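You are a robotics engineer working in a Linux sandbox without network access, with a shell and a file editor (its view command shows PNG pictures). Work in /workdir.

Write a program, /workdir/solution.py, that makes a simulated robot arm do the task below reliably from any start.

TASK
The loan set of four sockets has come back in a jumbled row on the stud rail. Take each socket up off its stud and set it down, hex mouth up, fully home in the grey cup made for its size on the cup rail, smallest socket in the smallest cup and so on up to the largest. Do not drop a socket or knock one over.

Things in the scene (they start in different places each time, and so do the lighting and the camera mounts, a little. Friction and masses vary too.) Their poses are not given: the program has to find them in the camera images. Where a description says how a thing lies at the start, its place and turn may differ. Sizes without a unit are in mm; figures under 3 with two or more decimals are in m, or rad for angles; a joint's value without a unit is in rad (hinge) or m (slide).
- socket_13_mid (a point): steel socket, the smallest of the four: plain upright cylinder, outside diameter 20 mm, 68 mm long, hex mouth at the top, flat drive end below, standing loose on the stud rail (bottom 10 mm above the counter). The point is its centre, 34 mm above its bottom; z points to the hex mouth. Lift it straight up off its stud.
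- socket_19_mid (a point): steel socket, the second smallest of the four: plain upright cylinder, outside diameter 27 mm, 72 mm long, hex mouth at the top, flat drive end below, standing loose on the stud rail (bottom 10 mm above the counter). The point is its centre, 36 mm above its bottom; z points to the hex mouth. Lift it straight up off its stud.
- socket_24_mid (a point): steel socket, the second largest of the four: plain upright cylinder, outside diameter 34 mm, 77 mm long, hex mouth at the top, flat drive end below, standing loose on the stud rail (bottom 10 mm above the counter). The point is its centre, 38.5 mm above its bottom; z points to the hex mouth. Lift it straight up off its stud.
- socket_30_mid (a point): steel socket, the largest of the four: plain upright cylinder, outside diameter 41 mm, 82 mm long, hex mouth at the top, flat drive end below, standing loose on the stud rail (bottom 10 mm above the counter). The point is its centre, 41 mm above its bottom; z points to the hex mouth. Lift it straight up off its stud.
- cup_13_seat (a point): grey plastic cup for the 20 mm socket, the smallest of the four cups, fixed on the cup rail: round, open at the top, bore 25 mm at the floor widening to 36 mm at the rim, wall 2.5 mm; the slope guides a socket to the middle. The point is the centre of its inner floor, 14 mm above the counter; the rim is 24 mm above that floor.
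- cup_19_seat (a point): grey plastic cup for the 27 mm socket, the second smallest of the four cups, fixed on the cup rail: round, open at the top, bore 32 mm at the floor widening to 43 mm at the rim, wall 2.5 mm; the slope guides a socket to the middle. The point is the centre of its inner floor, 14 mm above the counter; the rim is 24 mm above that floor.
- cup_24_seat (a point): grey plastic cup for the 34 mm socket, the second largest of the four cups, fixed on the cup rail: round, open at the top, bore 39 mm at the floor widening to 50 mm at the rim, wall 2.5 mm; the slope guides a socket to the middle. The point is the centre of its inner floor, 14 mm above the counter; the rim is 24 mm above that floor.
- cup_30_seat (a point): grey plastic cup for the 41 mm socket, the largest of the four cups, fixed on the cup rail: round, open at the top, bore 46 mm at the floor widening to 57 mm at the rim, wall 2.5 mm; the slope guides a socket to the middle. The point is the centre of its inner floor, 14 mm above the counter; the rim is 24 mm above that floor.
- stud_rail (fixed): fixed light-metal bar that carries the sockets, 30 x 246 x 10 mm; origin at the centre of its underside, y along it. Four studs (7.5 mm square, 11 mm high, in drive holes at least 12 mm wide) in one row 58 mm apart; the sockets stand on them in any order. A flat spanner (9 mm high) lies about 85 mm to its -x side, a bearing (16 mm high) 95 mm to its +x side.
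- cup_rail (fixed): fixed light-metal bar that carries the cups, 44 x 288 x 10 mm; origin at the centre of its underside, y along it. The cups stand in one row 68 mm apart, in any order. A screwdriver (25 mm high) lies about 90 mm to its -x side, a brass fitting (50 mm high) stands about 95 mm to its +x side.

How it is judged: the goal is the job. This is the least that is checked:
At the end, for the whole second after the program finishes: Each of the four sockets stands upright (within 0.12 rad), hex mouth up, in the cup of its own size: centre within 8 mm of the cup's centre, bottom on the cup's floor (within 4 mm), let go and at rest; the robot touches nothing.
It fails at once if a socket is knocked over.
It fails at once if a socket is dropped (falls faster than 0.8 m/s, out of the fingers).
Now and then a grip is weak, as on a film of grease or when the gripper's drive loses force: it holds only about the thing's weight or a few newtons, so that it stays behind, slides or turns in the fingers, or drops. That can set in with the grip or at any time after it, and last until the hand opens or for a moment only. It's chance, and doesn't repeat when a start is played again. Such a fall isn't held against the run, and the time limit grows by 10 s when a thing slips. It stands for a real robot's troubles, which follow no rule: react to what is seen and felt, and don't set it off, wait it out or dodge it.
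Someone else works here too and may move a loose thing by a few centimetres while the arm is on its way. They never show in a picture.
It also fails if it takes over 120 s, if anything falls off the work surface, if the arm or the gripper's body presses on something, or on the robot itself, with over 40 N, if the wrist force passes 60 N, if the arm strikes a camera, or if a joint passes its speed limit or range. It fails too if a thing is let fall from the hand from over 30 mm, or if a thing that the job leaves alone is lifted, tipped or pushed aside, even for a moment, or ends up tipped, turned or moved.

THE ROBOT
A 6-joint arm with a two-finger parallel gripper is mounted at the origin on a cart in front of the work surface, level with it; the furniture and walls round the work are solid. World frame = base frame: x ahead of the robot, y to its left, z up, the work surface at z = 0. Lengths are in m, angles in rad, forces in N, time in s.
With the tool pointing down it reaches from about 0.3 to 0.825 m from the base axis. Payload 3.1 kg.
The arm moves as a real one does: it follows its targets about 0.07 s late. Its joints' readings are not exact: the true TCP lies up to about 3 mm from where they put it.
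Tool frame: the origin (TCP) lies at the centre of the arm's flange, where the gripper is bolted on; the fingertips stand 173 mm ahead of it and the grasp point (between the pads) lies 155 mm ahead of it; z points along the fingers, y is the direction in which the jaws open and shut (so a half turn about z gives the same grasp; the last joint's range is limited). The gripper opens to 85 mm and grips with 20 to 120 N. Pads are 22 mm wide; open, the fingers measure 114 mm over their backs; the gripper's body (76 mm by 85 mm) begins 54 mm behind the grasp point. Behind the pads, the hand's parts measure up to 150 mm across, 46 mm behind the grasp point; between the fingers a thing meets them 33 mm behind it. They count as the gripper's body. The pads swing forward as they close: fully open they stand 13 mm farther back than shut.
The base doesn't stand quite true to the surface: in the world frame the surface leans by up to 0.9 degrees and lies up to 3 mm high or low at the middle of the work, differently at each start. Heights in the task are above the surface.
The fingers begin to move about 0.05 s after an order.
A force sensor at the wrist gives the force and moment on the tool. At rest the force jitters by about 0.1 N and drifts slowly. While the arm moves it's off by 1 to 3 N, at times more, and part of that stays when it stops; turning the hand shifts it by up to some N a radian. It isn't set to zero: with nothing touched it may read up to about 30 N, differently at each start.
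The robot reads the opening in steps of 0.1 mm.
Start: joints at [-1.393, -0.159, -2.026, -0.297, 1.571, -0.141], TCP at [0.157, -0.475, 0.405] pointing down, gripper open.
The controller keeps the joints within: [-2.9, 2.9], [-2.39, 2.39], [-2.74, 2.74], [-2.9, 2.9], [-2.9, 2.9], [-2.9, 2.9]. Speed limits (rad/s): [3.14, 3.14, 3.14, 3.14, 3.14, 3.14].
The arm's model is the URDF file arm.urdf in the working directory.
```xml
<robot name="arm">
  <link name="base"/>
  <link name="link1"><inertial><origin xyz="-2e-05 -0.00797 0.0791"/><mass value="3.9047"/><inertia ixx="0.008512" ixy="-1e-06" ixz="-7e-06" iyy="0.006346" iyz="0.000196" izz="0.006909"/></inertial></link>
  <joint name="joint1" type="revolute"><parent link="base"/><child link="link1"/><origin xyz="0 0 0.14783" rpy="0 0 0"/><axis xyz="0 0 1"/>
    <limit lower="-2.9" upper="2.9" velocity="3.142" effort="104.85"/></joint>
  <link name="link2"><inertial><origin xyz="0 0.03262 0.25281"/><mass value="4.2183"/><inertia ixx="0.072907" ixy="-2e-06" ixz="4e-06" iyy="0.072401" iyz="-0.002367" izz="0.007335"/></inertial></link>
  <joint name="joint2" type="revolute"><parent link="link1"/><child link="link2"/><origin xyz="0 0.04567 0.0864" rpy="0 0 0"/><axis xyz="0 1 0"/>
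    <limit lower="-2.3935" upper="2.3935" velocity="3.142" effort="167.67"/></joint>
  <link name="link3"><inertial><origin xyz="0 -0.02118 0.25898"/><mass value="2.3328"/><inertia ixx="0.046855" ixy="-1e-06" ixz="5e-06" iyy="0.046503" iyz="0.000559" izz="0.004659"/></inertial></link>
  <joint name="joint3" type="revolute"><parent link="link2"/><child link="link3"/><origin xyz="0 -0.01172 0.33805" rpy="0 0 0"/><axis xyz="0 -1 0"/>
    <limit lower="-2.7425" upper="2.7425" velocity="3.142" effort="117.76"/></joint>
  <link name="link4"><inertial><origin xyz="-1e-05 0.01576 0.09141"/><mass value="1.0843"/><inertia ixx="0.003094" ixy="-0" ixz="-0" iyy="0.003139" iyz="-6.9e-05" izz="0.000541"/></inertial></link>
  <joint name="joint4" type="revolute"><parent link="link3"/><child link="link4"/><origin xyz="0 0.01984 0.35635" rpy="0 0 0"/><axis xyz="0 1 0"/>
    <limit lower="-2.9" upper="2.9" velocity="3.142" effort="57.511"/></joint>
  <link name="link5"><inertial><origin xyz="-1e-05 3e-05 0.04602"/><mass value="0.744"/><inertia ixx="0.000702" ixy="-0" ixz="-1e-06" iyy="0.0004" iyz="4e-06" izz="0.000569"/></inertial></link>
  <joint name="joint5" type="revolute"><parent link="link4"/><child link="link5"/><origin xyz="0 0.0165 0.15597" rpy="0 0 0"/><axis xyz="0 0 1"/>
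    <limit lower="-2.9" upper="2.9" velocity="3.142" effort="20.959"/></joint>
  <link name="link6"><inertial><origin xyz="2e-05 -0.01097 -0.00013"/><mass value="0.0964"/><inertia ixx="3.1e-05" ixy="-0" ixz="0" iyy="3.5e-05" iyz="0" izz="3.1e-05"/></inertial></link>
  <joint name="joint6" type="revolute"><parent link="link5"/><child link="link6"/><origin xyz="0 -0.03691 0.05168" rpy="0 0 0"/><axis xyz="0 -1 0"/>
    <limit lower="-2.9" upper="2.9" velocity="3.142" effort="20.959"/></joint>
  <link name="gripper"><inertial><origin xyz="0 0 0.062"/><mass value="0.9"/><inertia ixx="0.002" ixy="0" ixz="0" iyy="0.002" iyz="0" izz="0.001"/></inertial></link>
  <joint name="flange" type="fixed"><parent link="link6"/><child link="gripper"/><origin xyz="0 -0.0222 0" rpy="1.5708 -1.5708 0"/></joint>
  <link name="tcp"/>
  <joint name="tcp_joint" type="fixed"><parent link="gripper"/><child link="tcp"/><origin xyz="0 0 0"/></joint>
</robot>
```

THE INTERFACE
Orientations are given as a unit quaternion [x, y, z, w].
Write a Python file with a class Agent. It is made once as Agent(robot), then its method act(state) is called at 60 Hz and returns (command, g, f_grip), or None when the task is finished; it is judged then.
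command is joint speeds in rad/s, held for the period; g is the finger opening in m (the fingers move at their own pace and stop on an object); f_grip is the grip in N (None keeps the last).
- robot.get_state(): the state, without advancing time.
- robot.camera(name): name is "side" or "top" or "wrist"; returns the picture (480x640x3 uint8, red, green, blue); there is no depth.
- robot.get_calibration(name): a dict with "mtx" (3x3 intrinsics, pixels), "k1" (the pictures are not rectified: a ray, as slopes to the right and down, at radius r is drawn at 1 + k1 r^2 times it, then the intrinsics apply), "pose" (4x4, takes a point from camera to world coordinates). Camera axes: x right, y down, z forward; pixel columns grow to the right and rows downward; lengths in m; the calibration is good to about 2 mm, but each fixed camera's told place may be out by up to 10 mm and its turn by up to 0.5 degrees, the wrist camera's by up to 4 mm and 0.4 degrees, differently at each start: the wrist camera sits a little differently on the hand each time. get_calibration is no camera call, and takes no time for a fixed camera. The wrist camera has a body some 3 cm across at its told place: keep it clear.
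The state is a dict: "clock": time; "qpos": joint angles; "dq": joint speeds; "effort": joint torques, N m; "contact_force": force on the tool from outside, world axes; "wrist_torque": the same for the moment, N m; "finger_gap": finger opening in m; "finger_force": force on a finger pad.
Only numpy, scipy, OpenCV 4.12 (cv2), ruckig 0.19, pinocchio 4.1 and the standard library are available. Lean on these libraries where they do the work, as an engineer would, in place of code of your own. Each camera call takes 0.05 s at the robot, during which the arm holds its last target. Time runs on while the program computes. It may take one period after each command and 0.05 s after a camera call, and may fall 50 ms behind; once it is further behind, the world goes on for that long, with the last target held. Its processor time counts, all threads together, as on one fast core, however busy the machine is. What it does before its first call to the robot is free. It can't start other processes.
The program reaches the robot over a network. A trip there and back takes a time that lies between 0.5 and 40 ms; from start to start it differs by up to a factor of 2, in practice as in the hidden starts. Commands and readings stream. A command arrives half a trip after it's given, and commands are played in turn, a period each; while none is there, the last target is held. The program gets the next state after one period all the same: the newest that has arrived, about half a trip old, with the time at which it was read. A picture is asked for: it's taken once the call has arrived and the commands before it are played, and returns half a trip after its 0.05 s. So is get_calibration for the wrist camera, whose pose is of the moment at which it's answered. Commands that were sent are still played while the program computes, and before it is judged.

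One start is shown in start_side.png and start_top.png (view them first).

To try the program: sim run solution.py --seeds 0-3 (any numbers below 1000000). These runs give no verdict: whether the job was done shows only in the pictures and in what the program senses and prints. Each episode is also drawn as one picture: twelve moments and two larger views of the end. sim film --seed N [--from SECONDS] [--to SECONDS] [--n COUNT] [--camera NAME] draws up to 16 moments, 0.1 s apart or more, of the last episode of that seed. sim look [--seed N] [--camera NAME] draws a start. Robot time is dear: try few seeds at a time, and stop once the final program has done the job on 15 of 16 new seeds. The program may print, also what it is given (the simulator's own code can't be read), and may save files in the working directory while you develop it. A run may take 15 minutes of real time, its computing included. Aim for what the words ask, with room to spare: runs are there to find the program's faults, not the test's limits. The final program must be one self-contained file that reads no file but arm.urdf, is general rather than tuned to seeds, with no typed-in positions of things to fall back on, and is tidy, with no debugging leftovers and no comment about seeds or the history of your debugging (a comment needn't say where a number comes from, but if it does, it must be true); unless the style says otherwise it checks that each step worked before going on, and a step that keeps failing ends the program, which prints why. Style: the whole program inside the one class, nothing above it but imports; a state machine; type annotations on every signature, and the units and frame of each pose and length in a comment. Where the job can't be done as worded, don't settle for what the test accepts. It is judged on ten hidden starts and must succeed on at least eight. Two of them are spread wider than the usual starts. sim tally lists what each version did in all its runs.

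View /workdir/start_side.png

View /workdir/start_top.png

```bash
cd /workdir; ls -la; sim --help; sim run --help; sim look --help; sim film --help; nproc; python -V
```

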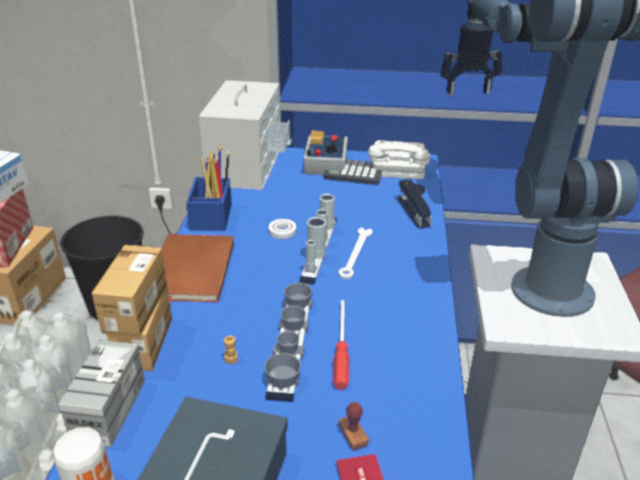

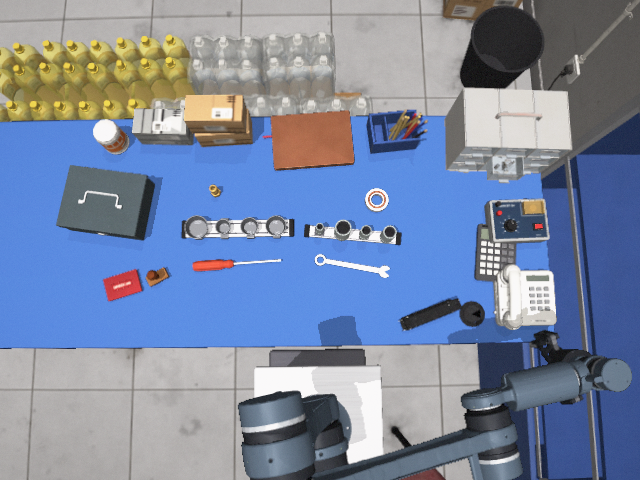

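```text
total 944
drwxr-xr-x  3 agent agent   4096 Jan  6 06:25 .
drwxr-xr-x 23 root  root    4096 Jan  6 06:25 ..
-rw-r--r--  1 agent agent   3039 Jan  1  1970 arm.urdf
drwxr-xr-x  2 agent agent   4096 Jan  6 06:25 pics
-rw-r--r--  1 agent agent 478017 Jan  1  1970 start_side.png
-rw-r--r--  1 agent agent 468294 Jan  1  1970 start_top.png
usage: sim [-h] {run,look,film,tally} ...

positional arguments:
  {run,look,film,tally}

options:
  -h, --help            show this help message and exit
usage: sim run [-h] [--seeds SEEDS] [--film] program

positional arguments:
  program

options:
  -h, --help     show this help message and exit
  --seeds SEEDS
  --film
usage: sim look [-h] [--seed SEED] [--camera CAMERA]

options:
  -h, --help       show this help message and exit
  --seed SEED
  --camera CAMERA
usage: sim film [-h] [--seed SEED] [--from START] [--to STOP] [--n N]
                [--camera CAMERA]

options:
  -h, --help       show this help message and exit
  --seed SEED
  --from START
  --to STOP
  --n N
  --camera CAMERA
4
Python 3.13.15
```

```bash
cd /workdir; for s in 1 2 3 4 5 6; do sim look --seed $s --camera top; done; sim look --seed 1 --camera wrist; sim look --seed 1; ls pics; cat arm.urdf | head -5
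```

```text
picture: /workdir/pics/look_1.png
picture: /workdir/pics/look_2.png
picture: /workdir/pics/look_3.png
picture: /workdir/pics/look_4.png
picture: /workdir/pics/look_5.png
picture: /workdir/pics/look_6.png
picture: /workdir/pics/look_7.png
picture: /workdir/pics/look_8.png
look_1.png
look_2.png
look_3.png
look_4.png
look_5.png
look_6.png
look_7.png
look_8.png
<robot name="arm">
  <link name="base"/>
  <link name="link1"><inertial><origin xyz="-2e-05 -0.00797 0.0791"/><mass value="3.9047"/><inertia ixx="0.008512" ixy="-1e-06" ixz="-7e-06" iyy="0.006346" iyz="0.000196" izz="0.006909"/></inertial></link>
  <joint name="joint1" type="revolute"><parent link="base"/><child link="link1"/><origin xyz="0 0 0.14783" rpy="0 0 0"/><axis xyz="0 0 1"/>
    <limit lower="-2.9" upper="2.9" velocity="3.142" effort="104.85"/></joint>
```

```bash
cd /workdir; python -c "
import cv2,numpy as np
I=[cv2.imread(f'pics/look_{i}.png') for i in range(1,9)]
print([i.shape for i in I])
cv2.imwrite('m.png',np.vstack([np.hstack(I[0:3]),np.hstack(I[3:6])]))"
```

View /workdir/m.png

View /workdir/pics/look_7.png

```text
[(480, 640, 3), (480, 640, 3), (480, 640, 3), (480, 640, 3), (480, 640, 3), (480, 640, 3), (480, 640, 3), (480, 640, 3)]
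```

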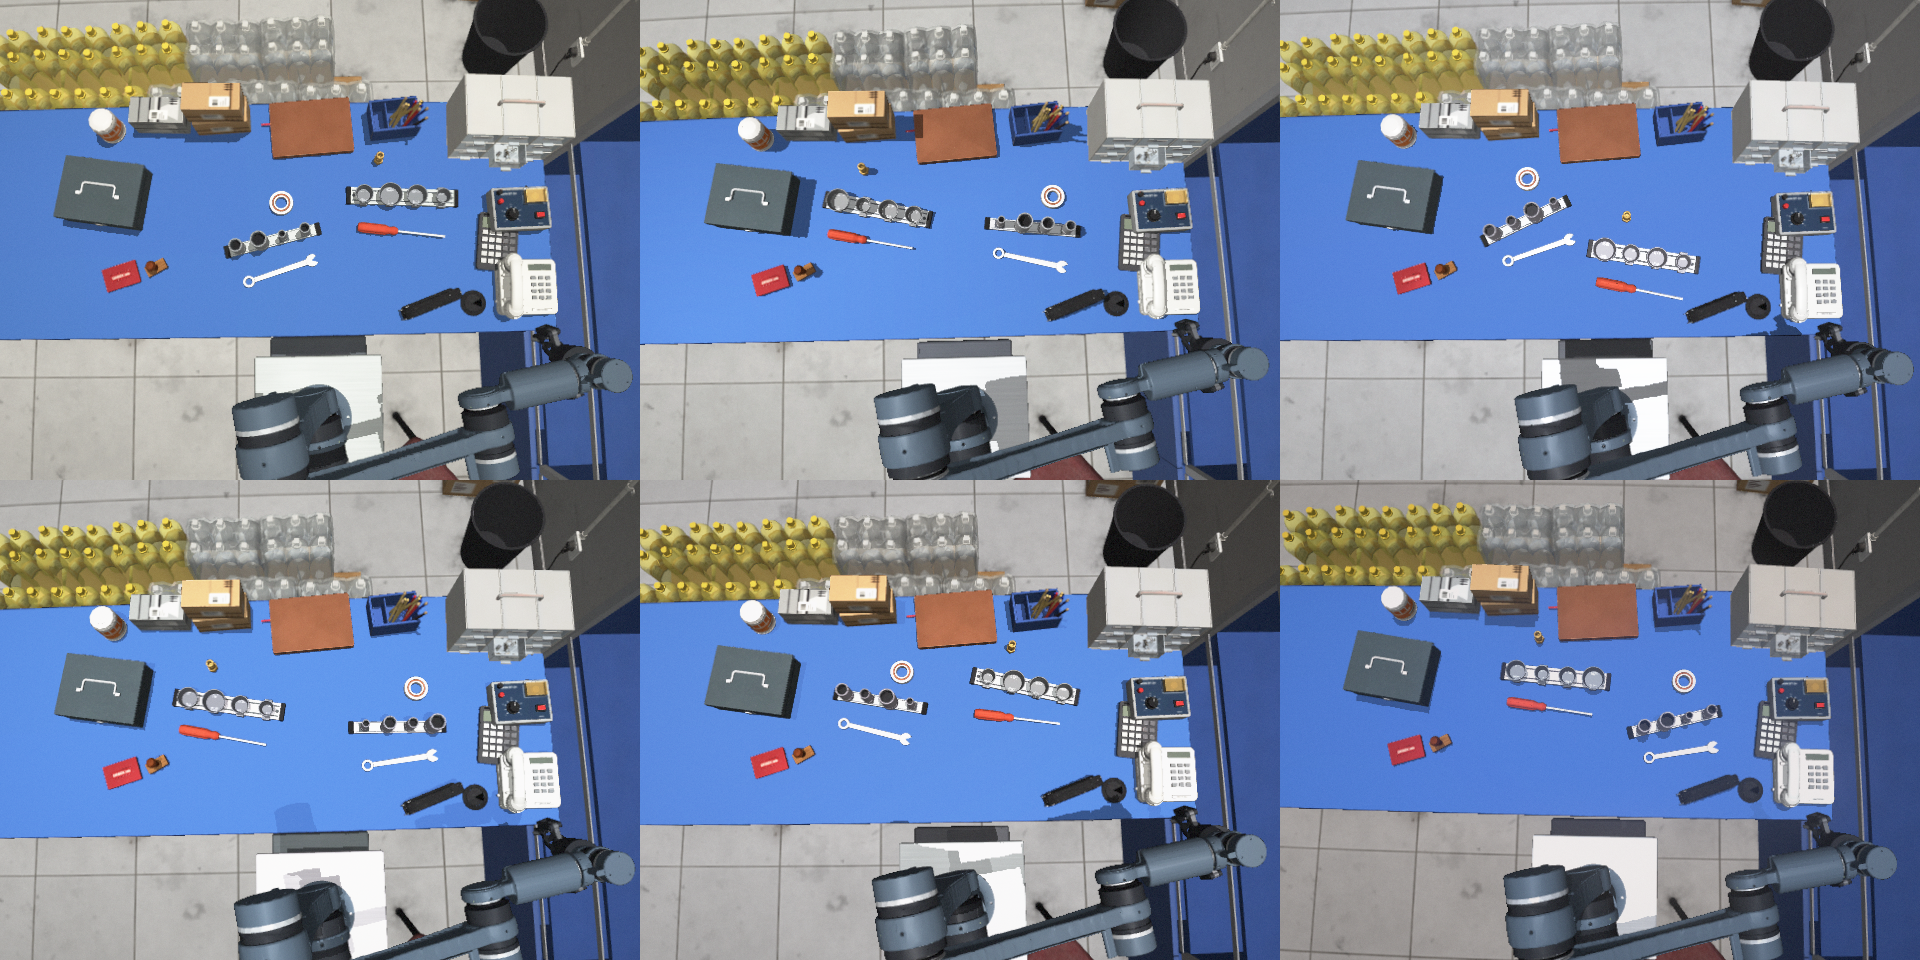

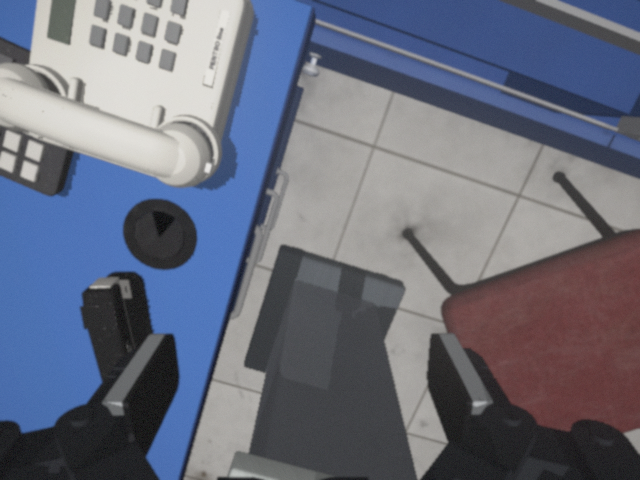

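```bash
cd /workdir; mkdir -p dev; cat > dev/probe.py <<'E'
import numpy as np, pinocchio as pin, cv2
np.set_printoptions(precision=4,suppress=True)
class Agent:
    def __init__(s,robot):
        s.r=robot
        m=pin.buildModelFromUrdf('arm.urdf');d=m.createData()
        st=robot.get_state();print(st)
        pin.framesForwardKinematics(m,d,np.array(st['qpos']));T=d.oMf[m.getFrameId('tcp')].homogeneous;print(T)
        for n in('top','side','wrist'):
            c=robot.get_calibration(n);print(n,c)
        print(np.linalg.inv(T)@c['pose'])
    def act(s,st): return None
E
sim run dev/probe.py --seeds 1-2
```

```text
seed 1: ran (1.3 s)
  peaks (forces smoothed over 0.04 s; joint_speed as a share of its limit): {'wrist_N': 0.01, 'joint_speed': 0.0}
  printed:
    {'clock': 0.0, 'qpos': array([-1.3959, -0.1585, -2.0264, -0.2891,  1.5709, -0.141 ]), 'dq': array([-0.0012,  0.0002, -0.0022, -0.0001,  0.0038,  0.0036]), 'effort': array([  0.1999, -23.5223,  27.6306,  -4.5946,   0.0303,   0.0132]), 'contact_force': array([ 0.6775, -4.4791, -2.011 ]), 'wrist_torque': array([0.0249, 0.0071, 0.015 ]), 'finger_force': 0.0, 'finger_gap': 0.085392}
    [[ 0.3107 -0.9505 -0.0013  0.1553]
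     [-0.9505 -0.3107  0.0079 -0.4748]
     [-0.0079 -0.0013 -1.      0.4029]
     [ 0.      0.      0.      1.    ]]
    top {'mtx': array([[528.1789,   0.    , 322.5214],
           [  0.    , 528.1789, 234.4414],
           [  0.    ,   0.    ,   1.    ]]), 'k1': -0.05814665739054059, 'pose': array([[-0.019 , -0.9913,  0.1299,  0.2738],
           [-0.9998,  0.0185, -0.0049,  0.0008],
           [ 0.0024, -0.13  , -0.9915,  1.3543],
           [ 0.    ,  0.    ,  0.    ,  1.    ]])}
    side {'mtx': array([[646.5023,   0.    , 317.6657],
           [  0.    , 646.5023, 239.3352],
           [  0.    ,   0.    ,   1.    ]]), 'k1': -0.0023420302412082944, 'pose': array([[-0.9981, -0.0409,  0.0453,  0.3942],
           [-0.0606,  0.5708, -0.8189,  1.0808],
           [ 0.0076, -0.8201, -0.5722,  0.8275],
           [ 0.    ,  0.    ,  0.    ,  1.    ]])}
    wrist {'mtx': array([[438.412 ,   0.    , 318.2844],
           [  0.    , 438.412 , 242.9473],
           [  0.    ,   0.    ,   1.    ]]), 'k1': -0.023591627234755334, 'pose': array([[-0.9504, -0.2937, -0.102 ,  0.1778],
           [-0.3109,  0.8977,  0.3121, -0.5549],
           [-0.0001,  0.3283, -0.9446,  0.3732],
           [ 0.    ,  0.    ,  0.    ,  1.    ]])}
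    [[ 0.0003 -0.9471 -0.3208  0.0834]
     [ 1.     -0.0001  0.0012  0.0035]
     [-0.0012 -0.3208  0.9471  0.029 ]
     [ 0.      0.      0.      1.    ]]
seed 2: ran (1.3 s)
  peaks (forces smoothed over 0.04 s; joint_speed as a share of its limit): {'wrist_N': 0.06, 'joint_speed': 0.0}
  printed:
    {'clock': 0.0, 'qpos': array([-1.3908, -0.1585, -2.0329, -0.2893,  1.5723, -0.141 ]), 'dq': array([-0.0008, -0.0024,  0.0025,  0.0015,  0.0028, -0.0029]), 'effort': array([ -0.1006, -23.279 ,  18.2521,  -4.4395,  -0.0002,  -0.0104]), 'contact_force': array([-0.1838, -1.6733, -6.6999]), 'wrist_torque': array([ 0.0361, -0.0997,  0.026 ]), 'finger_force': 0.0, 'finger_gap': 0.085392}
    [[ 0.3155 -0.9489 -0.0011  0.1576]
     [-0.9488 -0.3155  0.0144 -0.4729]
     [-0.014  -0.0035 -0.9999  0.3994]
     [ 0.      0.      0.      1.    ]]
    top {'mtx': array([[528.1789,   0.    , 322.5214],
           [  0.    , 528.1789, 234.4414],
           [  0.    ,   0.    ,   1.    ]]), 'k1': -0.05814665739054059, 'pose': array([[-0.0297, -0.9856,  0.1664,  0.2431],
           [-0.9994,  0.0324,  0.0139, -0.0241],
           [-0.0191, -0.1659, -0.986 ,  1.384 ],
           [ 0.    ,  0.    ,  0.    ,  1.    ]])}
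    side {'mtx': array([[646.5023,   0.    , 317.6657],
           [  0.    , 646.5023, 239.3352],
           [  0.    ,   0.    ,   1.    ]]), 'k1': -0.0023420302412082944, 'pose': array([[-0.9968, -0.0225,  0.0763,  0.3879],
           [-0.075 ,  0.5843, -0.8081,  1.0689],
           [-0.0264, -0.8112, -0.5841,  0.8338],
           [ 0.    ,  0.    ,  0.    ,  1.    ]])}
    wrist {'mtx': array([[438.412 ,   0.    , 318.2844],
           [  0.    , 438.412 , 242.9473],
           [  0.    ,   0.    ,   1.    ]]), 'k1': -0.023591627234755334, 'pose': array([[-0.9488, -0.2984, -0.1034,  0.1806],
           [-0.3158,  0.8941,  0.3176, -0.5527],
           [-0.0023,  0.334 , -0.9426,  0.3692],
           [ 0.    ,  0.    ,  0.    ,  1.    ]])}
    [[ 0.0003 -0.9471 -0.3208  0.0834]
     [ 1.     -0.0001  0.0012  0.0035]
     [-0.0012 -0.3208  0.9471  0.029 ]
     [ 0.      0.      0.      1.    ]]
2 run
```

```bash
cd /workdir; mkdir -p data; cat > dev/collect.py <<'E'
import numpy as np, pinocchio as pin, cv2, pickle, time
np.set_printoptions(precision=4,suppress=True)
class Agent:
    def __init__(s,robot):
        s.r=robot
        s.m=pin.buildModelFromUrdf('arm.urdf');s.d=s.m.createData();s.f=s.m.getFrameId('tcp')
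        s.st=robot.get_state(); s.q=np.array(s.st['qpos']); s.g=s.run(); s.out=[]; s.gap=.085; s.log=[]
    def fk(s,q):
        pin.framesForwardKinematics(s.m,s.d,q);return s.d.oMf[s.f].homogeneous.copy()
    def ik(s,T,q):
        q=q.copy()
        for i in range(100):
            C=s.fk(q);e=np.r_[T[:3,3]-C[:3,3],pin.log3(T[:3,:3]@C[:3,:3].T)]
            if np.abs(e).max()<1e-6:break
            J=pin.computeFrameJacobian(s.m,s.d,q,s.f,pin.LOCAL_WORLD_ALIGNED)
            dq=np.linalg.solve(J,e);q+=dq*min(1,.3/np.abs(dq).max())
        return q
    def go(s,p,yaw,t):
        T=np.eye(4);c,n=np.cos(yaw),np.sin(yaw);T[:3,:3]=[[c,n,0],[n,-c,0],[0,0,-1]];T[:3,3]=p
        q1=s.ik(T,s.q);q0=s.q.copy();N=int(t*60)
        for i in range(1,N+1):
            u=i/N;q=q0+(q1-q0)*(10*u**3-15*u**4+6*u**5);v=(q-s.q)*60;s.q=q;yield v
        for i in range(25):yield np.zeros(6)
        print(s.q,(s.st['qpos']-s.q)*1000,s.st['contact_force'])
    def shot(s,n):
        im=s.r.camera(n);c=s.r.get_calibration(n);s.out.append(dict(n=n,im=im,c=c,T=s.fk(np.array(s.st['qpos'])),gap=s.st['finger_gap']))
    def run(s):
        s.shot('top');s.shot('side')
        yield from s.go([.53,-.22,.42],-np.pi/2,2);s.shot('wrist')
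        yield from s.go([.53,-.22,.32],-np.pi/2,.8);s.shot('wrist')
        yield from s.go([.53,.15,.32],-np.pi/2,1.5);s.shot('wrist')
        yield from s.go([.53,.15,.42],-np.pi/2,.8);s.shot('wrist')
        s.gap=.03
        for i in range(50):yield np.zeros(6)
        s.shot('wrist')
        s.gap=0
        for i in range(40):yield np.zeros(6)
        s.shot('wrist')
        pickle.dump((s.out,s.log),open(f'data/c{int(time.time()*1000)}.pk','wb'))
    def act(s,st):
        s.st=st;v=next(s.g,None);s.log.append((s.q.copy(),st))
        return None if v is None else (v,s.gap,40)
E
sim run dev/collect.py --seeds 1-3; ls data
python -c "
import cv2,numpy as np,pickle,glob
o,l=pickle.load(open(sorted(glob.glob('data/c*.pk'))[0],'rb'))
I=[x['im'][:,:,::-1] for x in o[2:]]
cv2.imwrite('m.png',np.vstack([np.hstack(I[0:3]),np.hstack(I[3:6])]))"
```

View /workdir/m.png

```text
seed 1: ran (9.98 s)
  peaks (forces smoothed over 0.04 s; joint_speed as a share of its limit): {'wrist_N': 3.12, 'joint_speed': 0.35}
  printed:
    [-0.5162  0.0527 -1.7813 -0.2632  1.5708  1.0545] [ 5.2557 -0.197   0.2452 -7.8977  0.4305 -0.0138] [ 0.1289 -4.5185 -1.909 ]
    [-0.5162  0.1758 -1.9506 -0.5556  1.5708  1.0545] [ 2.8619  0.1994  1.0555 -7.3095  0.0631 -0.0057] [ 0.3698 -4.3898 -2.1101]
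    [ 0.1478  0.1122 -2.0244 -0.5658  1.5708  1.7186] [ 3.6863  0.0883  0.3056 -7.717  -0.708   0.1106] [ 0.1328 -4.5609 -2.0466]
    [ 0.1478 -0.0157 -1.8509 -0.2644  1.5708  1.7186] [ 3.6539 -0.7333 -0.6372 -8.1291 -0.0879  0.1126] [ 0.3397 -4.5401 -1.9426]
seed 2: ran (9.98 s)
  peaks (forces smoothed over 0.04 s; joint_speed as a share of its limit): {'wrist_N': 3.13, 'joint_speed': 0.35}
  printed:
    [-0.5162  0.0527 -1.7813 -0.2632  1.5708  1.0545] [-0.5292 -0.2093  6.5187 -7.7019 -1.2212 -0.0148] [-0.456  -1.9668 -6.7646]
    [-0.5162  0.1758 -1.9506 -0.5556  1.5708  1.0545] [-2.1626  0.1739  7.5072 -7.1127 -1.8788 -0.0066] [-0.2348 -1.9583 -6.5245]
    [ 0.1478  0.1122 -2.0244 -0.5658  1.5708  1.7186] [-1.7818  0.0643  6.7383 -7.5163 -2.1406  0.1087] [-0.3256 -1.9102 -6.5388]
    [ 0.1478 -0.0157 -1.8509 -0.2644  1.5708  1.7186] [-1.799  -0.7636  5.8106 -7.9346 -1.4773  0.1084] [-0.2189 -1.7372 -6.7242]
seed 3: ran (9.97 s)
  peaks (forces smoothed over 0.04 s; joint_speed as a share of its limit): {'wrist_N': 3.34, 'joint_speed': 0.35}
  printed:
    [-0.5162  0.0527 -1.7813 -0.2632  1.5708  1.0545] [-4.2514 -0.2064  6.5454 -7.7268 -3.1703 -0.012 ] [ 2.0048 -0.4188 -0.0518]
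    [-0.5162  0.1758 -1.9506 -0.5556  1.5708  1.0545] [-4.2497  0.171   7.5275 -7.1318 -3.8188 -0.0059] [ 1.9747 -0.2574  0.1788]
    [ 0.1478  0.1122 -2.0244 -0.5658  1.5708  1.7186] [-3.4056  0.0645  6.7562 -7.5374 -3.5037  0.1153] [ 2.4095 -0.1494  0.1226]
    [ 0.1478 -0.0157 -1.8509 -0.2644  1.5708  1.7186] [-4.5536 -0.7483  5.8327 -7.9464 -3.5079  0.1128] [ 1.9657 -0.2944 -0.0809]
seed 1 drawn, picture: /workdir/pics/film_5_1.png
seed 2 drawn, picture: /workdir/pics/film_5_2.png
seed 3 drawn, picture: /workdir/pics/film_5_3.png
3 run
c1799216935062.pk
c1799216935355.pk
c1799216937251.pk
```

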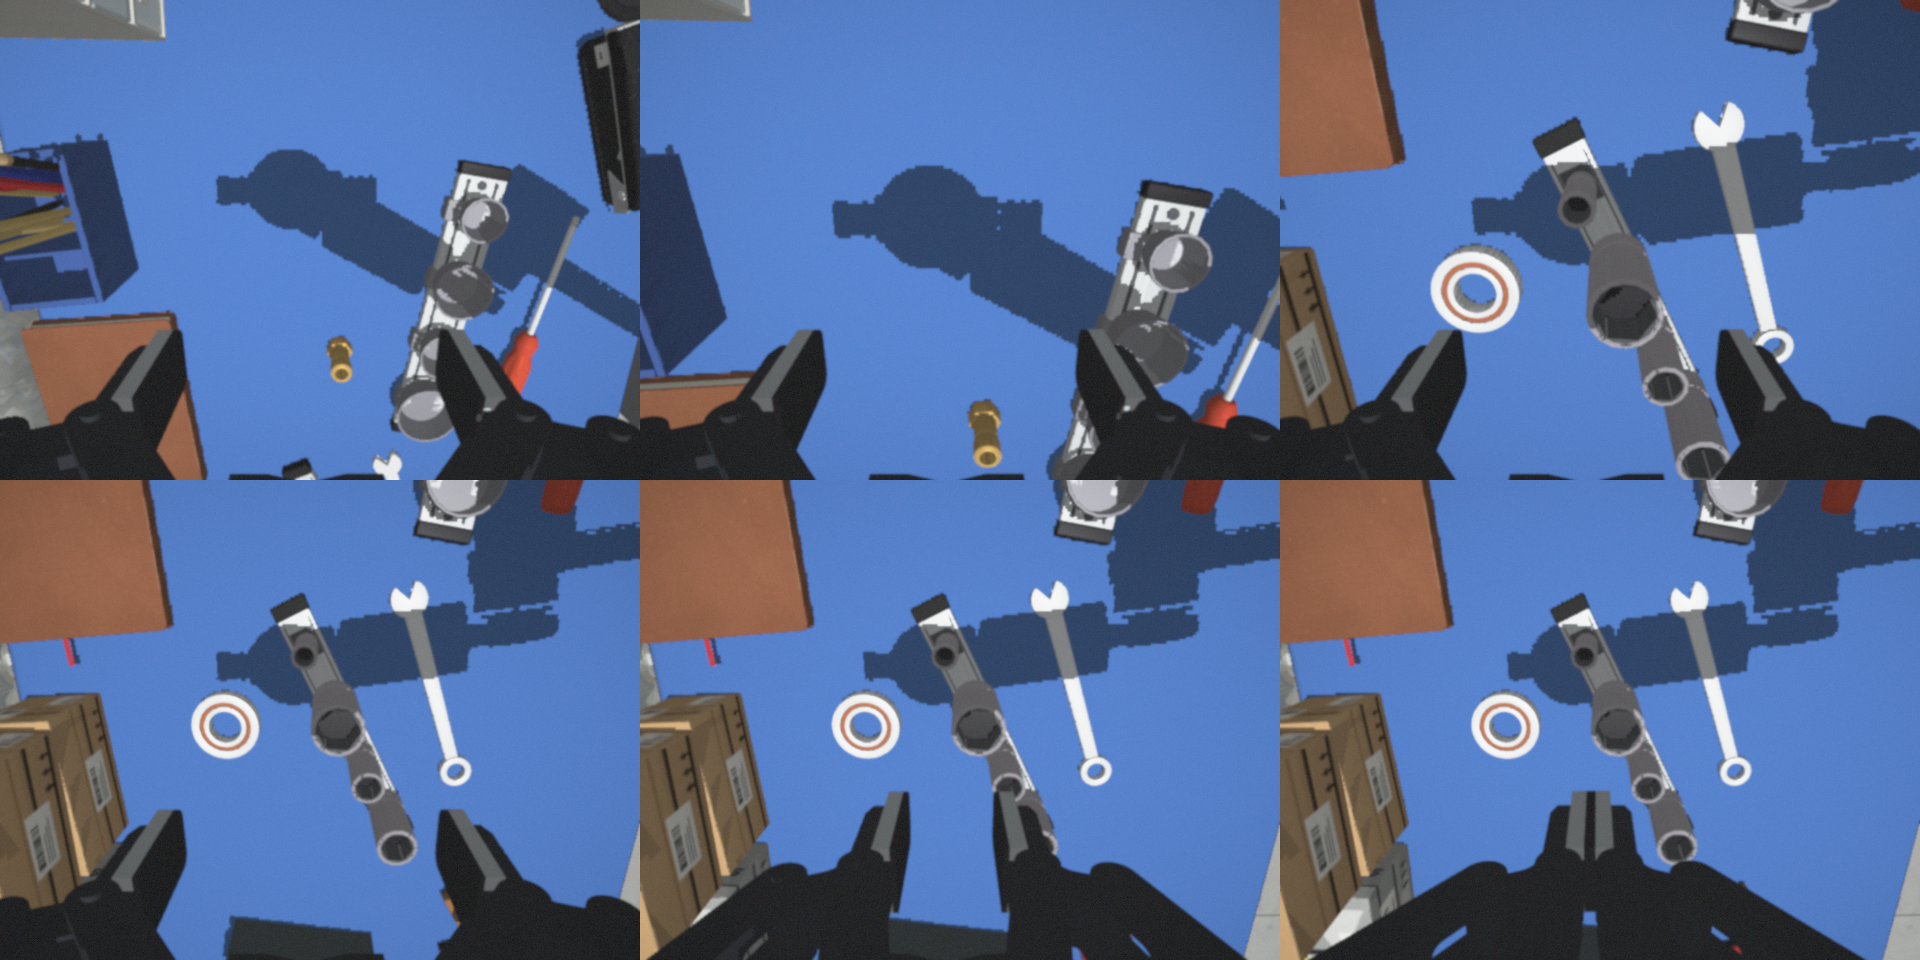

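```bash
cd /workdir; cat > dev/v1.py <<'E'
import cv2,numpy as np,pickle,glob
np.set_printoptions(precision=2,suppress=True,linewidth=200)
def proj(P,c):
    T=c['pose'];p=(P-T[:3,3])@T[:3,:3];s=p[...,:2]/p[...,2:];s=s*(1+c['k1']*(s**2).sum(-1,keepdims=True));return s*c['mtx'][0,0]+c['mtx'][:2,2]
R=[]
for f in sorted(glob.glob('data/c*.pk')):
    o,l=pickle.load(open(f,'rb'))
    X,Y=np.meshgrid(np.arange(.78,.3,-.001),np.arange(.48,-.48,-.001),indexing='ij')
    r=[]
    for k in(0,1):
        uv=proj(np.dstack([X,Y,X*0+.01]),o[k]['c']).astype('f4');r.append(cv2.remap(o[k]['im'],uv,None,cv2.INTER_CUBIC)[:,:,::-1])
    R.append(np.hstack(r))
cv2.imwrite('m.png',np.vstack(R))
for i in list(range(0,30,3))+list(range(100,220,5)):
    q,st=l[i];print(i,round(st['clock'],3),(st['qpos']-q)*1e3,st['contact_force'],st['effort'])
print([round(s['finger_gap'],4) for q,s in l[-92:]])
print([round(s['finger_force'],1) for q,s in l[-30:]])
E
python dev/v1.py
```

View /workdir/m.png

```text
0 0.0 [-0.   -0.   -0.   -0.    0.   -0.01] [-0.18 -1.67 -6.7 ] [ -0.1  -23.28  18.25  -4.44  -0.    -0.01]
3 0.15 [-0.34 -0.16 -0.09 -0.01 -0.01 -0.42] [-0.32 -1.72 -6.68] [  0.02 -23.29  18.31  -4.42  -0.    -0.01]
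6 0.2 [-1.6  -0.46 -0.46 -0.05  0.   -2.18] [-0.29 -1.79 -6.87] [  1.2  -22.86  19.13  -4.72  -0.04   0.17]
9 0.25 [-4.48 -1.15 -1.28 -0.13  0.   -6.09] [-0.25 -1.86 -6.67] [  4.67 -21.49  22.32  -5.9   -0.14   0.77]
12 0.3 [ -8.95  -2.34  -2.69  -0.28  -0.01 -10.07] [-0.5  -1.85 -6.79] [  4.39 -18.73  26.51  -7.09  -0.26   0.92]
15 0.35 [-14.66  -4.01  -4.52  -0.39  -0.01 -14.45] [-0.72 -1.81 -7.39] [  4.42 -14.16  29.06  -8.18  -0.39   0.92]
18 0.4 [-21.84  -6.47  -5.16  -1.91   0.01 -19.61] [-0.78 -1.56 -7.64] [ 4.45 -7.48 29.09 -7.6  -0.5   0.94]
21 0.45 [-28.36  -9.11  -4.28  -4.01  -6.57 -25.34] [-8.08 -3.85 -6.62] [ 7.24 -5.82 26.64 -6.93  0.1   0.94]
24 0.5 [-31.25 -10.74  -4.08  -5.03  -5.34 -31.6 ] [ 0.1  -1.96 -6.39] [ 3.85 -5.75 26.82 -6.91 -0.21  0.95]
27 0.55 [-35.94 -11.89  -5.25  -5.54  -5.61 -38.18] [-1.   -1.72 -6.27] [ 5.44 -6.58 27.68 -6.52 -0.23  0.95]
100 1.767 [-19.15 -10.08  -3.81 -11.55   3.01 -32.05] [ 0.33 -2.13 -7.12] [  2.6  -11.4   27.69  -1.7   -0.75   0.93]
105 1.85 [-11.43  -8.22  -1.62 -11.31   3.04 -21.54] [ 0.17 -1.37 -7.01] [  2.68 -11.51  27.72  -1.71  -0.78   0.9 ]
110 1.933 [ -5.12  -6.19   0.88 -10.45   2.31 -12.06] [-0.62 -1.36 -6.67] [  2.47 -11.38  27.73  -1.68  -0.86   0.89]
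115 2.017 [-1.57 -3.88  3.33 -9.46  0.99 -4.9 ] [-0.42 -1.33 -6.68] [  3.01 -11.57  27.8   -1.7   -0.85   0.89]
120 2.1 [-0.47 -2.22  4.89 -8.79  0.15 -1.07] [-0.17 -1.97 -6.77] [  3.41 -11.61  27.81  -1.7   -0.79   0.89]
125 2.183 [-0.52 -1.33  5.6  -8.37 -0.41 -0.19] [-0.23 -1.82 -6.67] [  1.22 -11.6   27.9   -1.71  -0.8    0.9 ]
130 2.267 [-0.6  -0.82  6.   -8.1  -0.78 -0.06] [-0.41 -2.17 -6.59] [  0.2  -11.6   27.88  -1.69  -0.8    0.9 ]
135 2.35 [-0.58 -0.51  6.25 -7.92 -0.97 -0.03] [-0.46 -1.88 -6.63] [ -0.7  -11.56  27.87  -1.73  -0.79   0.89]
140 2.433 [-0.52 -0.32  6.41 -7.79 -1.09 -0.02] [-0.47 -1.92 -6.66] [ -1.56 -11.55  27.88  -1.71  -0.82   0.9 ]
145 2.517 [-0.53 -0.22  6.53 -7.68 -1.22 -0.01] [-0.46 -1.97 -6.76] [ -2.36 -11.56  27.91  -1.7   -0.79   0.88]
150 2.658 [-0.54 -2.01  9.35 -2.98 -1.22 -0.01] [-0.55 -1.83 -6.7 ] [ -3.78 -11.08  26.35  -2.56  -0.85   0.91]
155 2.742 [-0.48 -7.72 20.53 14.8  -1.23 -0.01] [-0.8  -1.27 -7.2 ] [ -4.65 -10.14  12.46  -7.64  -0.89   0.89]
160 2.825 [ -0.6  -15.4   34.64  28.26  -1.22  -0.01] [-0.97 -2.04 -5.12] [-4.65 -7.34  8.25 -6.26 -0.92  0.9 ]
165 2.908 [ -0.99 -20.19  41.62  42.    -1.24  -0.01] [-0.99 -1.46 -6.78] [ -4.13 -10.75  10.55  -7.19  -0.92   0.91]
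170 2.992 [ -1.11 -22.22  44.7   48.24  -1.23  -0.01] [ 0.19 -2.41 -6.08] [ -4.27 -11.57  10.62  -7.19  -0.9    0.89]
175 3.075 [ -1.22 -20.38  42.55  46.06  -1.23  -0.01] [-0.29 -1.98 -7.07] [ -4.19 -13.3   11.38  -7.44  -0.91   0.91]
180 3.158 [ -1.27 -15.22  35.77  35.89  -1.23  -0.01] [-0.05 -2.33 -6.8 ] [ -4.16 -14.52  11.91  -7.62  -0.92   0.91]
185 3.242 [-1.3  -8.22 26.36 20.71 -1.23 -0.01] [-0.21 -2.53 -7.76] [ -4.17 -15.22  12.15  -7.71  -0.91   0.89]
190 3.325 [-1.35 -1.96 17.22  5.19 -1.23 -0.01] [-0.17 -2.22 -7.19] [ -4.2  -14.95  11.74  -7.63  -0.91   0.9 ]
195 3.408 [-1.51  0.3  11.94 -3.43 -1.23 -0.01] [-0.21 -1.73 -6.9 ] [ -4.25 -13.79  10.99  -7.46  -0.98   0.93]
200 3.492 [-1.68  0.14 10.5  -5.91 -1.23 -0.01] [-0.19 -2.03 -6.48] [ -4.31 -14.47  10.09  -7.19  -1.     0.91]
205 3.575 [-1.88  0.19  9.18 -6.37 -1.26 -0.01] [-0.   -1.63 -6.51] [ -4.27 -14.93  10.42  -7.34  -0.9    0.91]
210 3.658 [-2.04  0.18  8.35 -6.78 -1.88 -0.01] [-0.22 -2.03 -6.61] [ -4.23 -15.16  10.31  -7.31  -0.8    0.89]
215 3.742 [-2.12  0.18  7.75 -7.01 -1.88 -0.01] [-0.14 -2.08 -6.59] [ -4.28 -15.39  10.32  -7.32  -0.79   0.91]
[0.085, 0.085, 0.085, 0.085, 0.085, 0.085, 0.0837, 0.0816, 0.0795, 0.0772, 0.075, 0.0727, 0.0706, 0.0681, 0.0658, 0.0634, 0.0611, 0.0586, 0.0562, 0.0536, 0.0511, 0.0485, 0.0461, 0.0435, 0.0409, 0.0383, 0.0357, 0.033, 0.031, 0.0302, 0.0301, 0.0301, 0.03, 0.03, 0.03, 0.03, 0.03, 0.03, 0.03, 0.03, 0.03, 0.03, 0.03, 0.03, 0.03, 0.03, 0.03, 0.03, 0.03, 0.03, 0.03, 0.03, 0.03, 0.03, 0.03, 0.03, 0.0287, 0.0265, 0.024, 0.0216, 0.0192, 0.0167, 0.0143, 0.0117, 0.0092, 0.0068, 0.0042, 0.0017, 0.0006, 0.0001, 0.0, 0.0, 0.0, 0.0, 0.0, 0.0, 0.0, 0.0, 0.0, 0.0, 0.0, 0.0, 0.0, 0.0, 0.0, 0.0, 0.0, 0.0, 0.0, 0.0, 0.0, 0.0]
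[0.0, 0.0, 0.0, 0.0, 0.0, 0.0, 0.0, 0.0, 0.0, 0.0, 0.0, 0.0, 0.0, 0.0, 0.0, 0.0, 0.0, 0.0, 0.0, 0.0, 0.0, 0.0, 0.0, 0.0, 0.0, 0.0, 0.0, 0.0, 0.0, 0.0]
```

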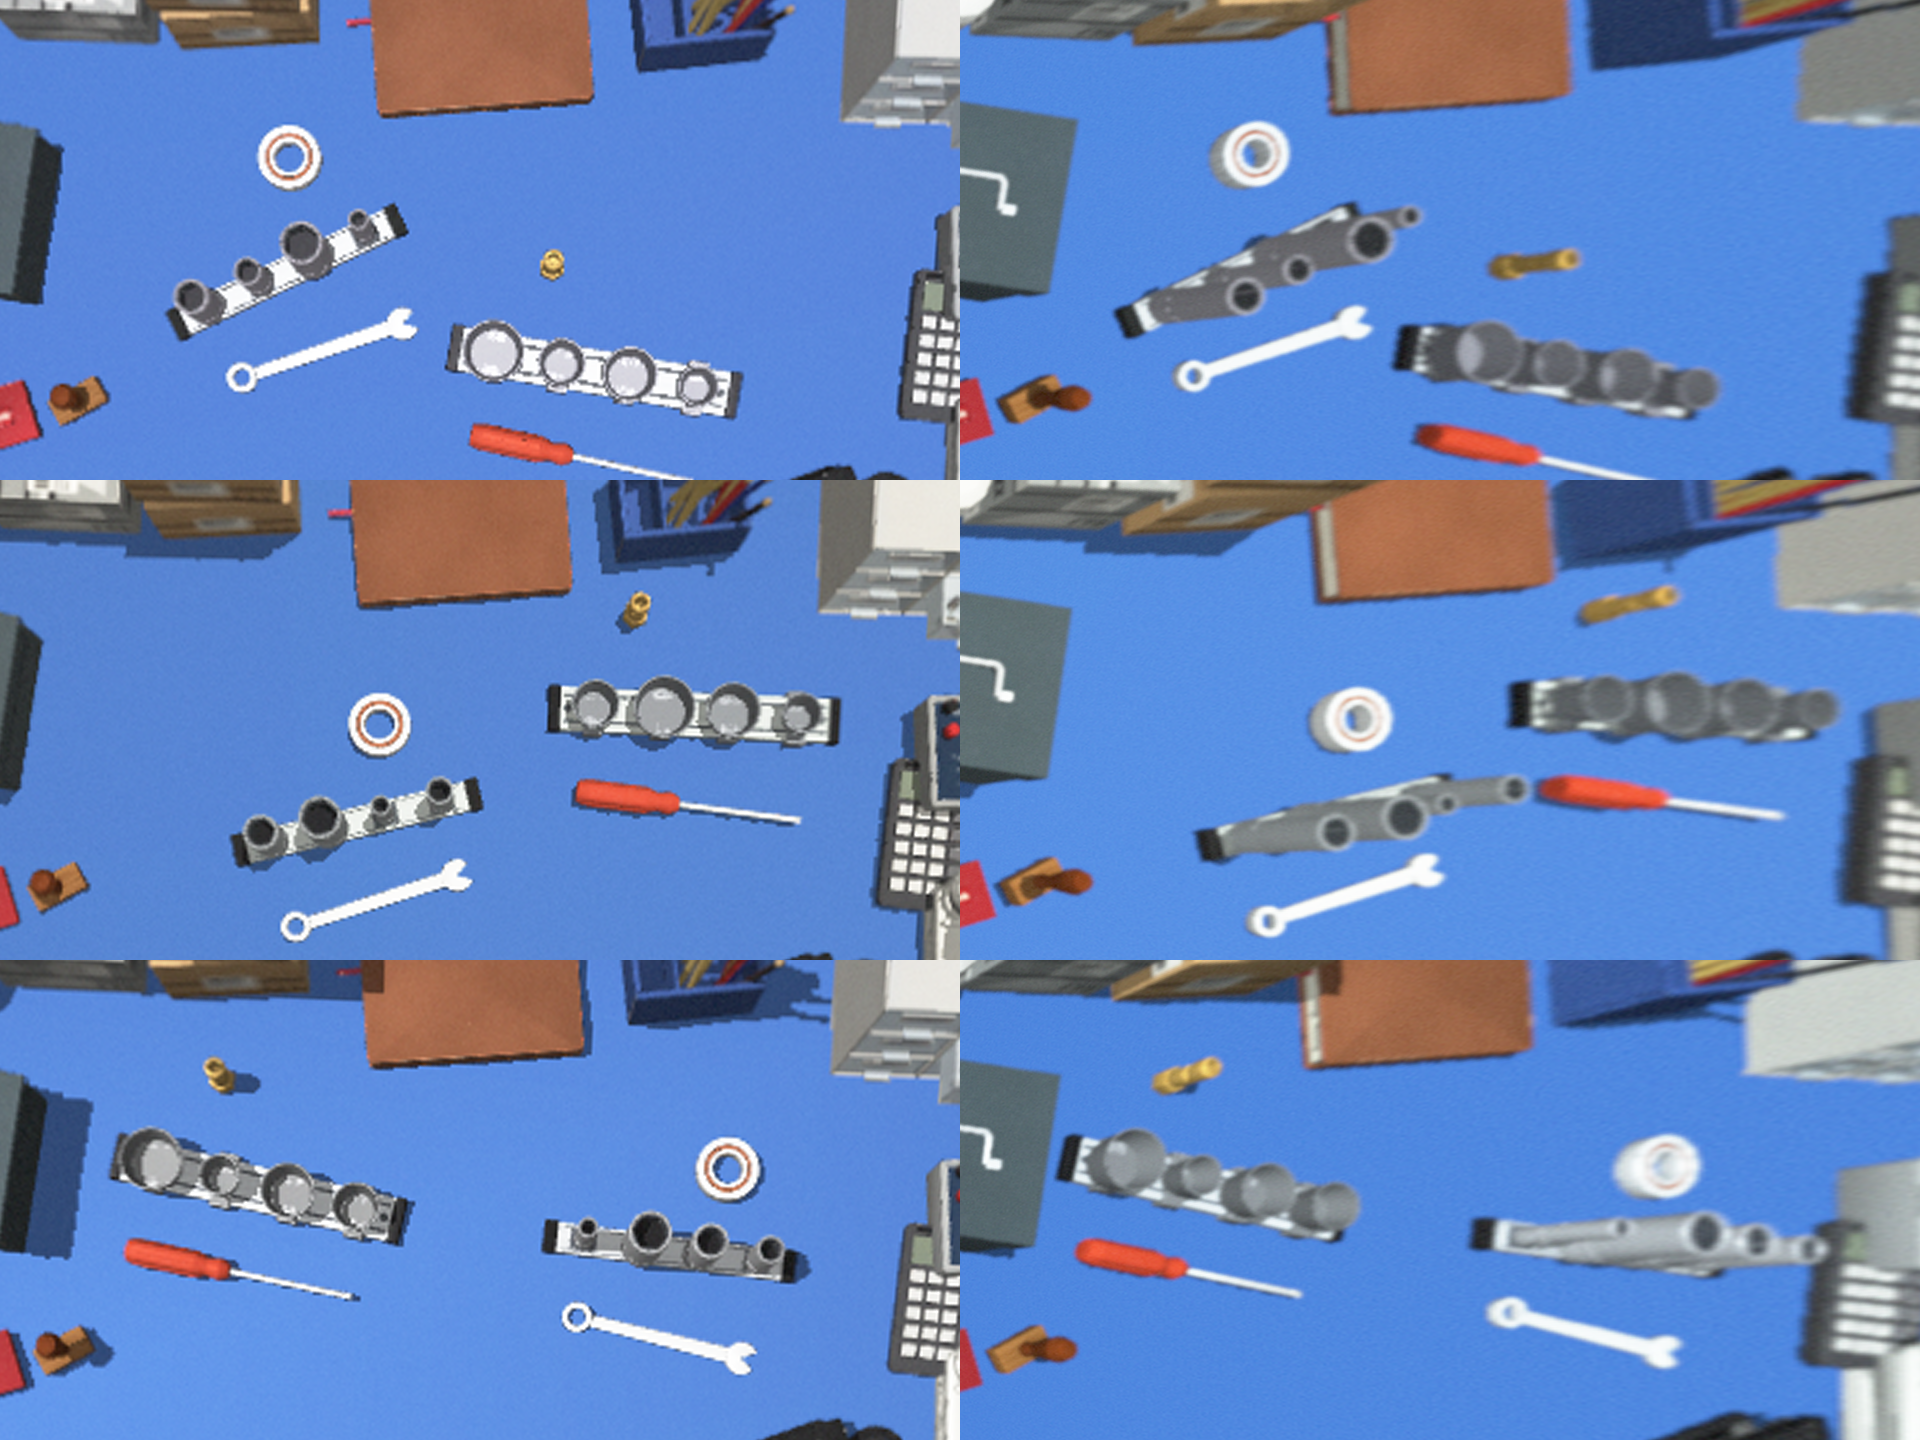

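```bash
cd /workdir; python -c "
import cv2,numpy as np,pickle,glob
I=[]
for f in sorted(glob.glob('data/c*.pk'))[1:]:
  o,l=pickle.load(open(f,'rb'))
  I.append(np.hstack([cv2.resize(o[k]['im'][:,:,::-1],None,fx=1.5,fy=1.5,interpolation=cv2.INTER_CUBIC) for k in (3,4)]))
cv2.imwrite('m.png',np.vstack(I))"
```

View /workdir/m.png

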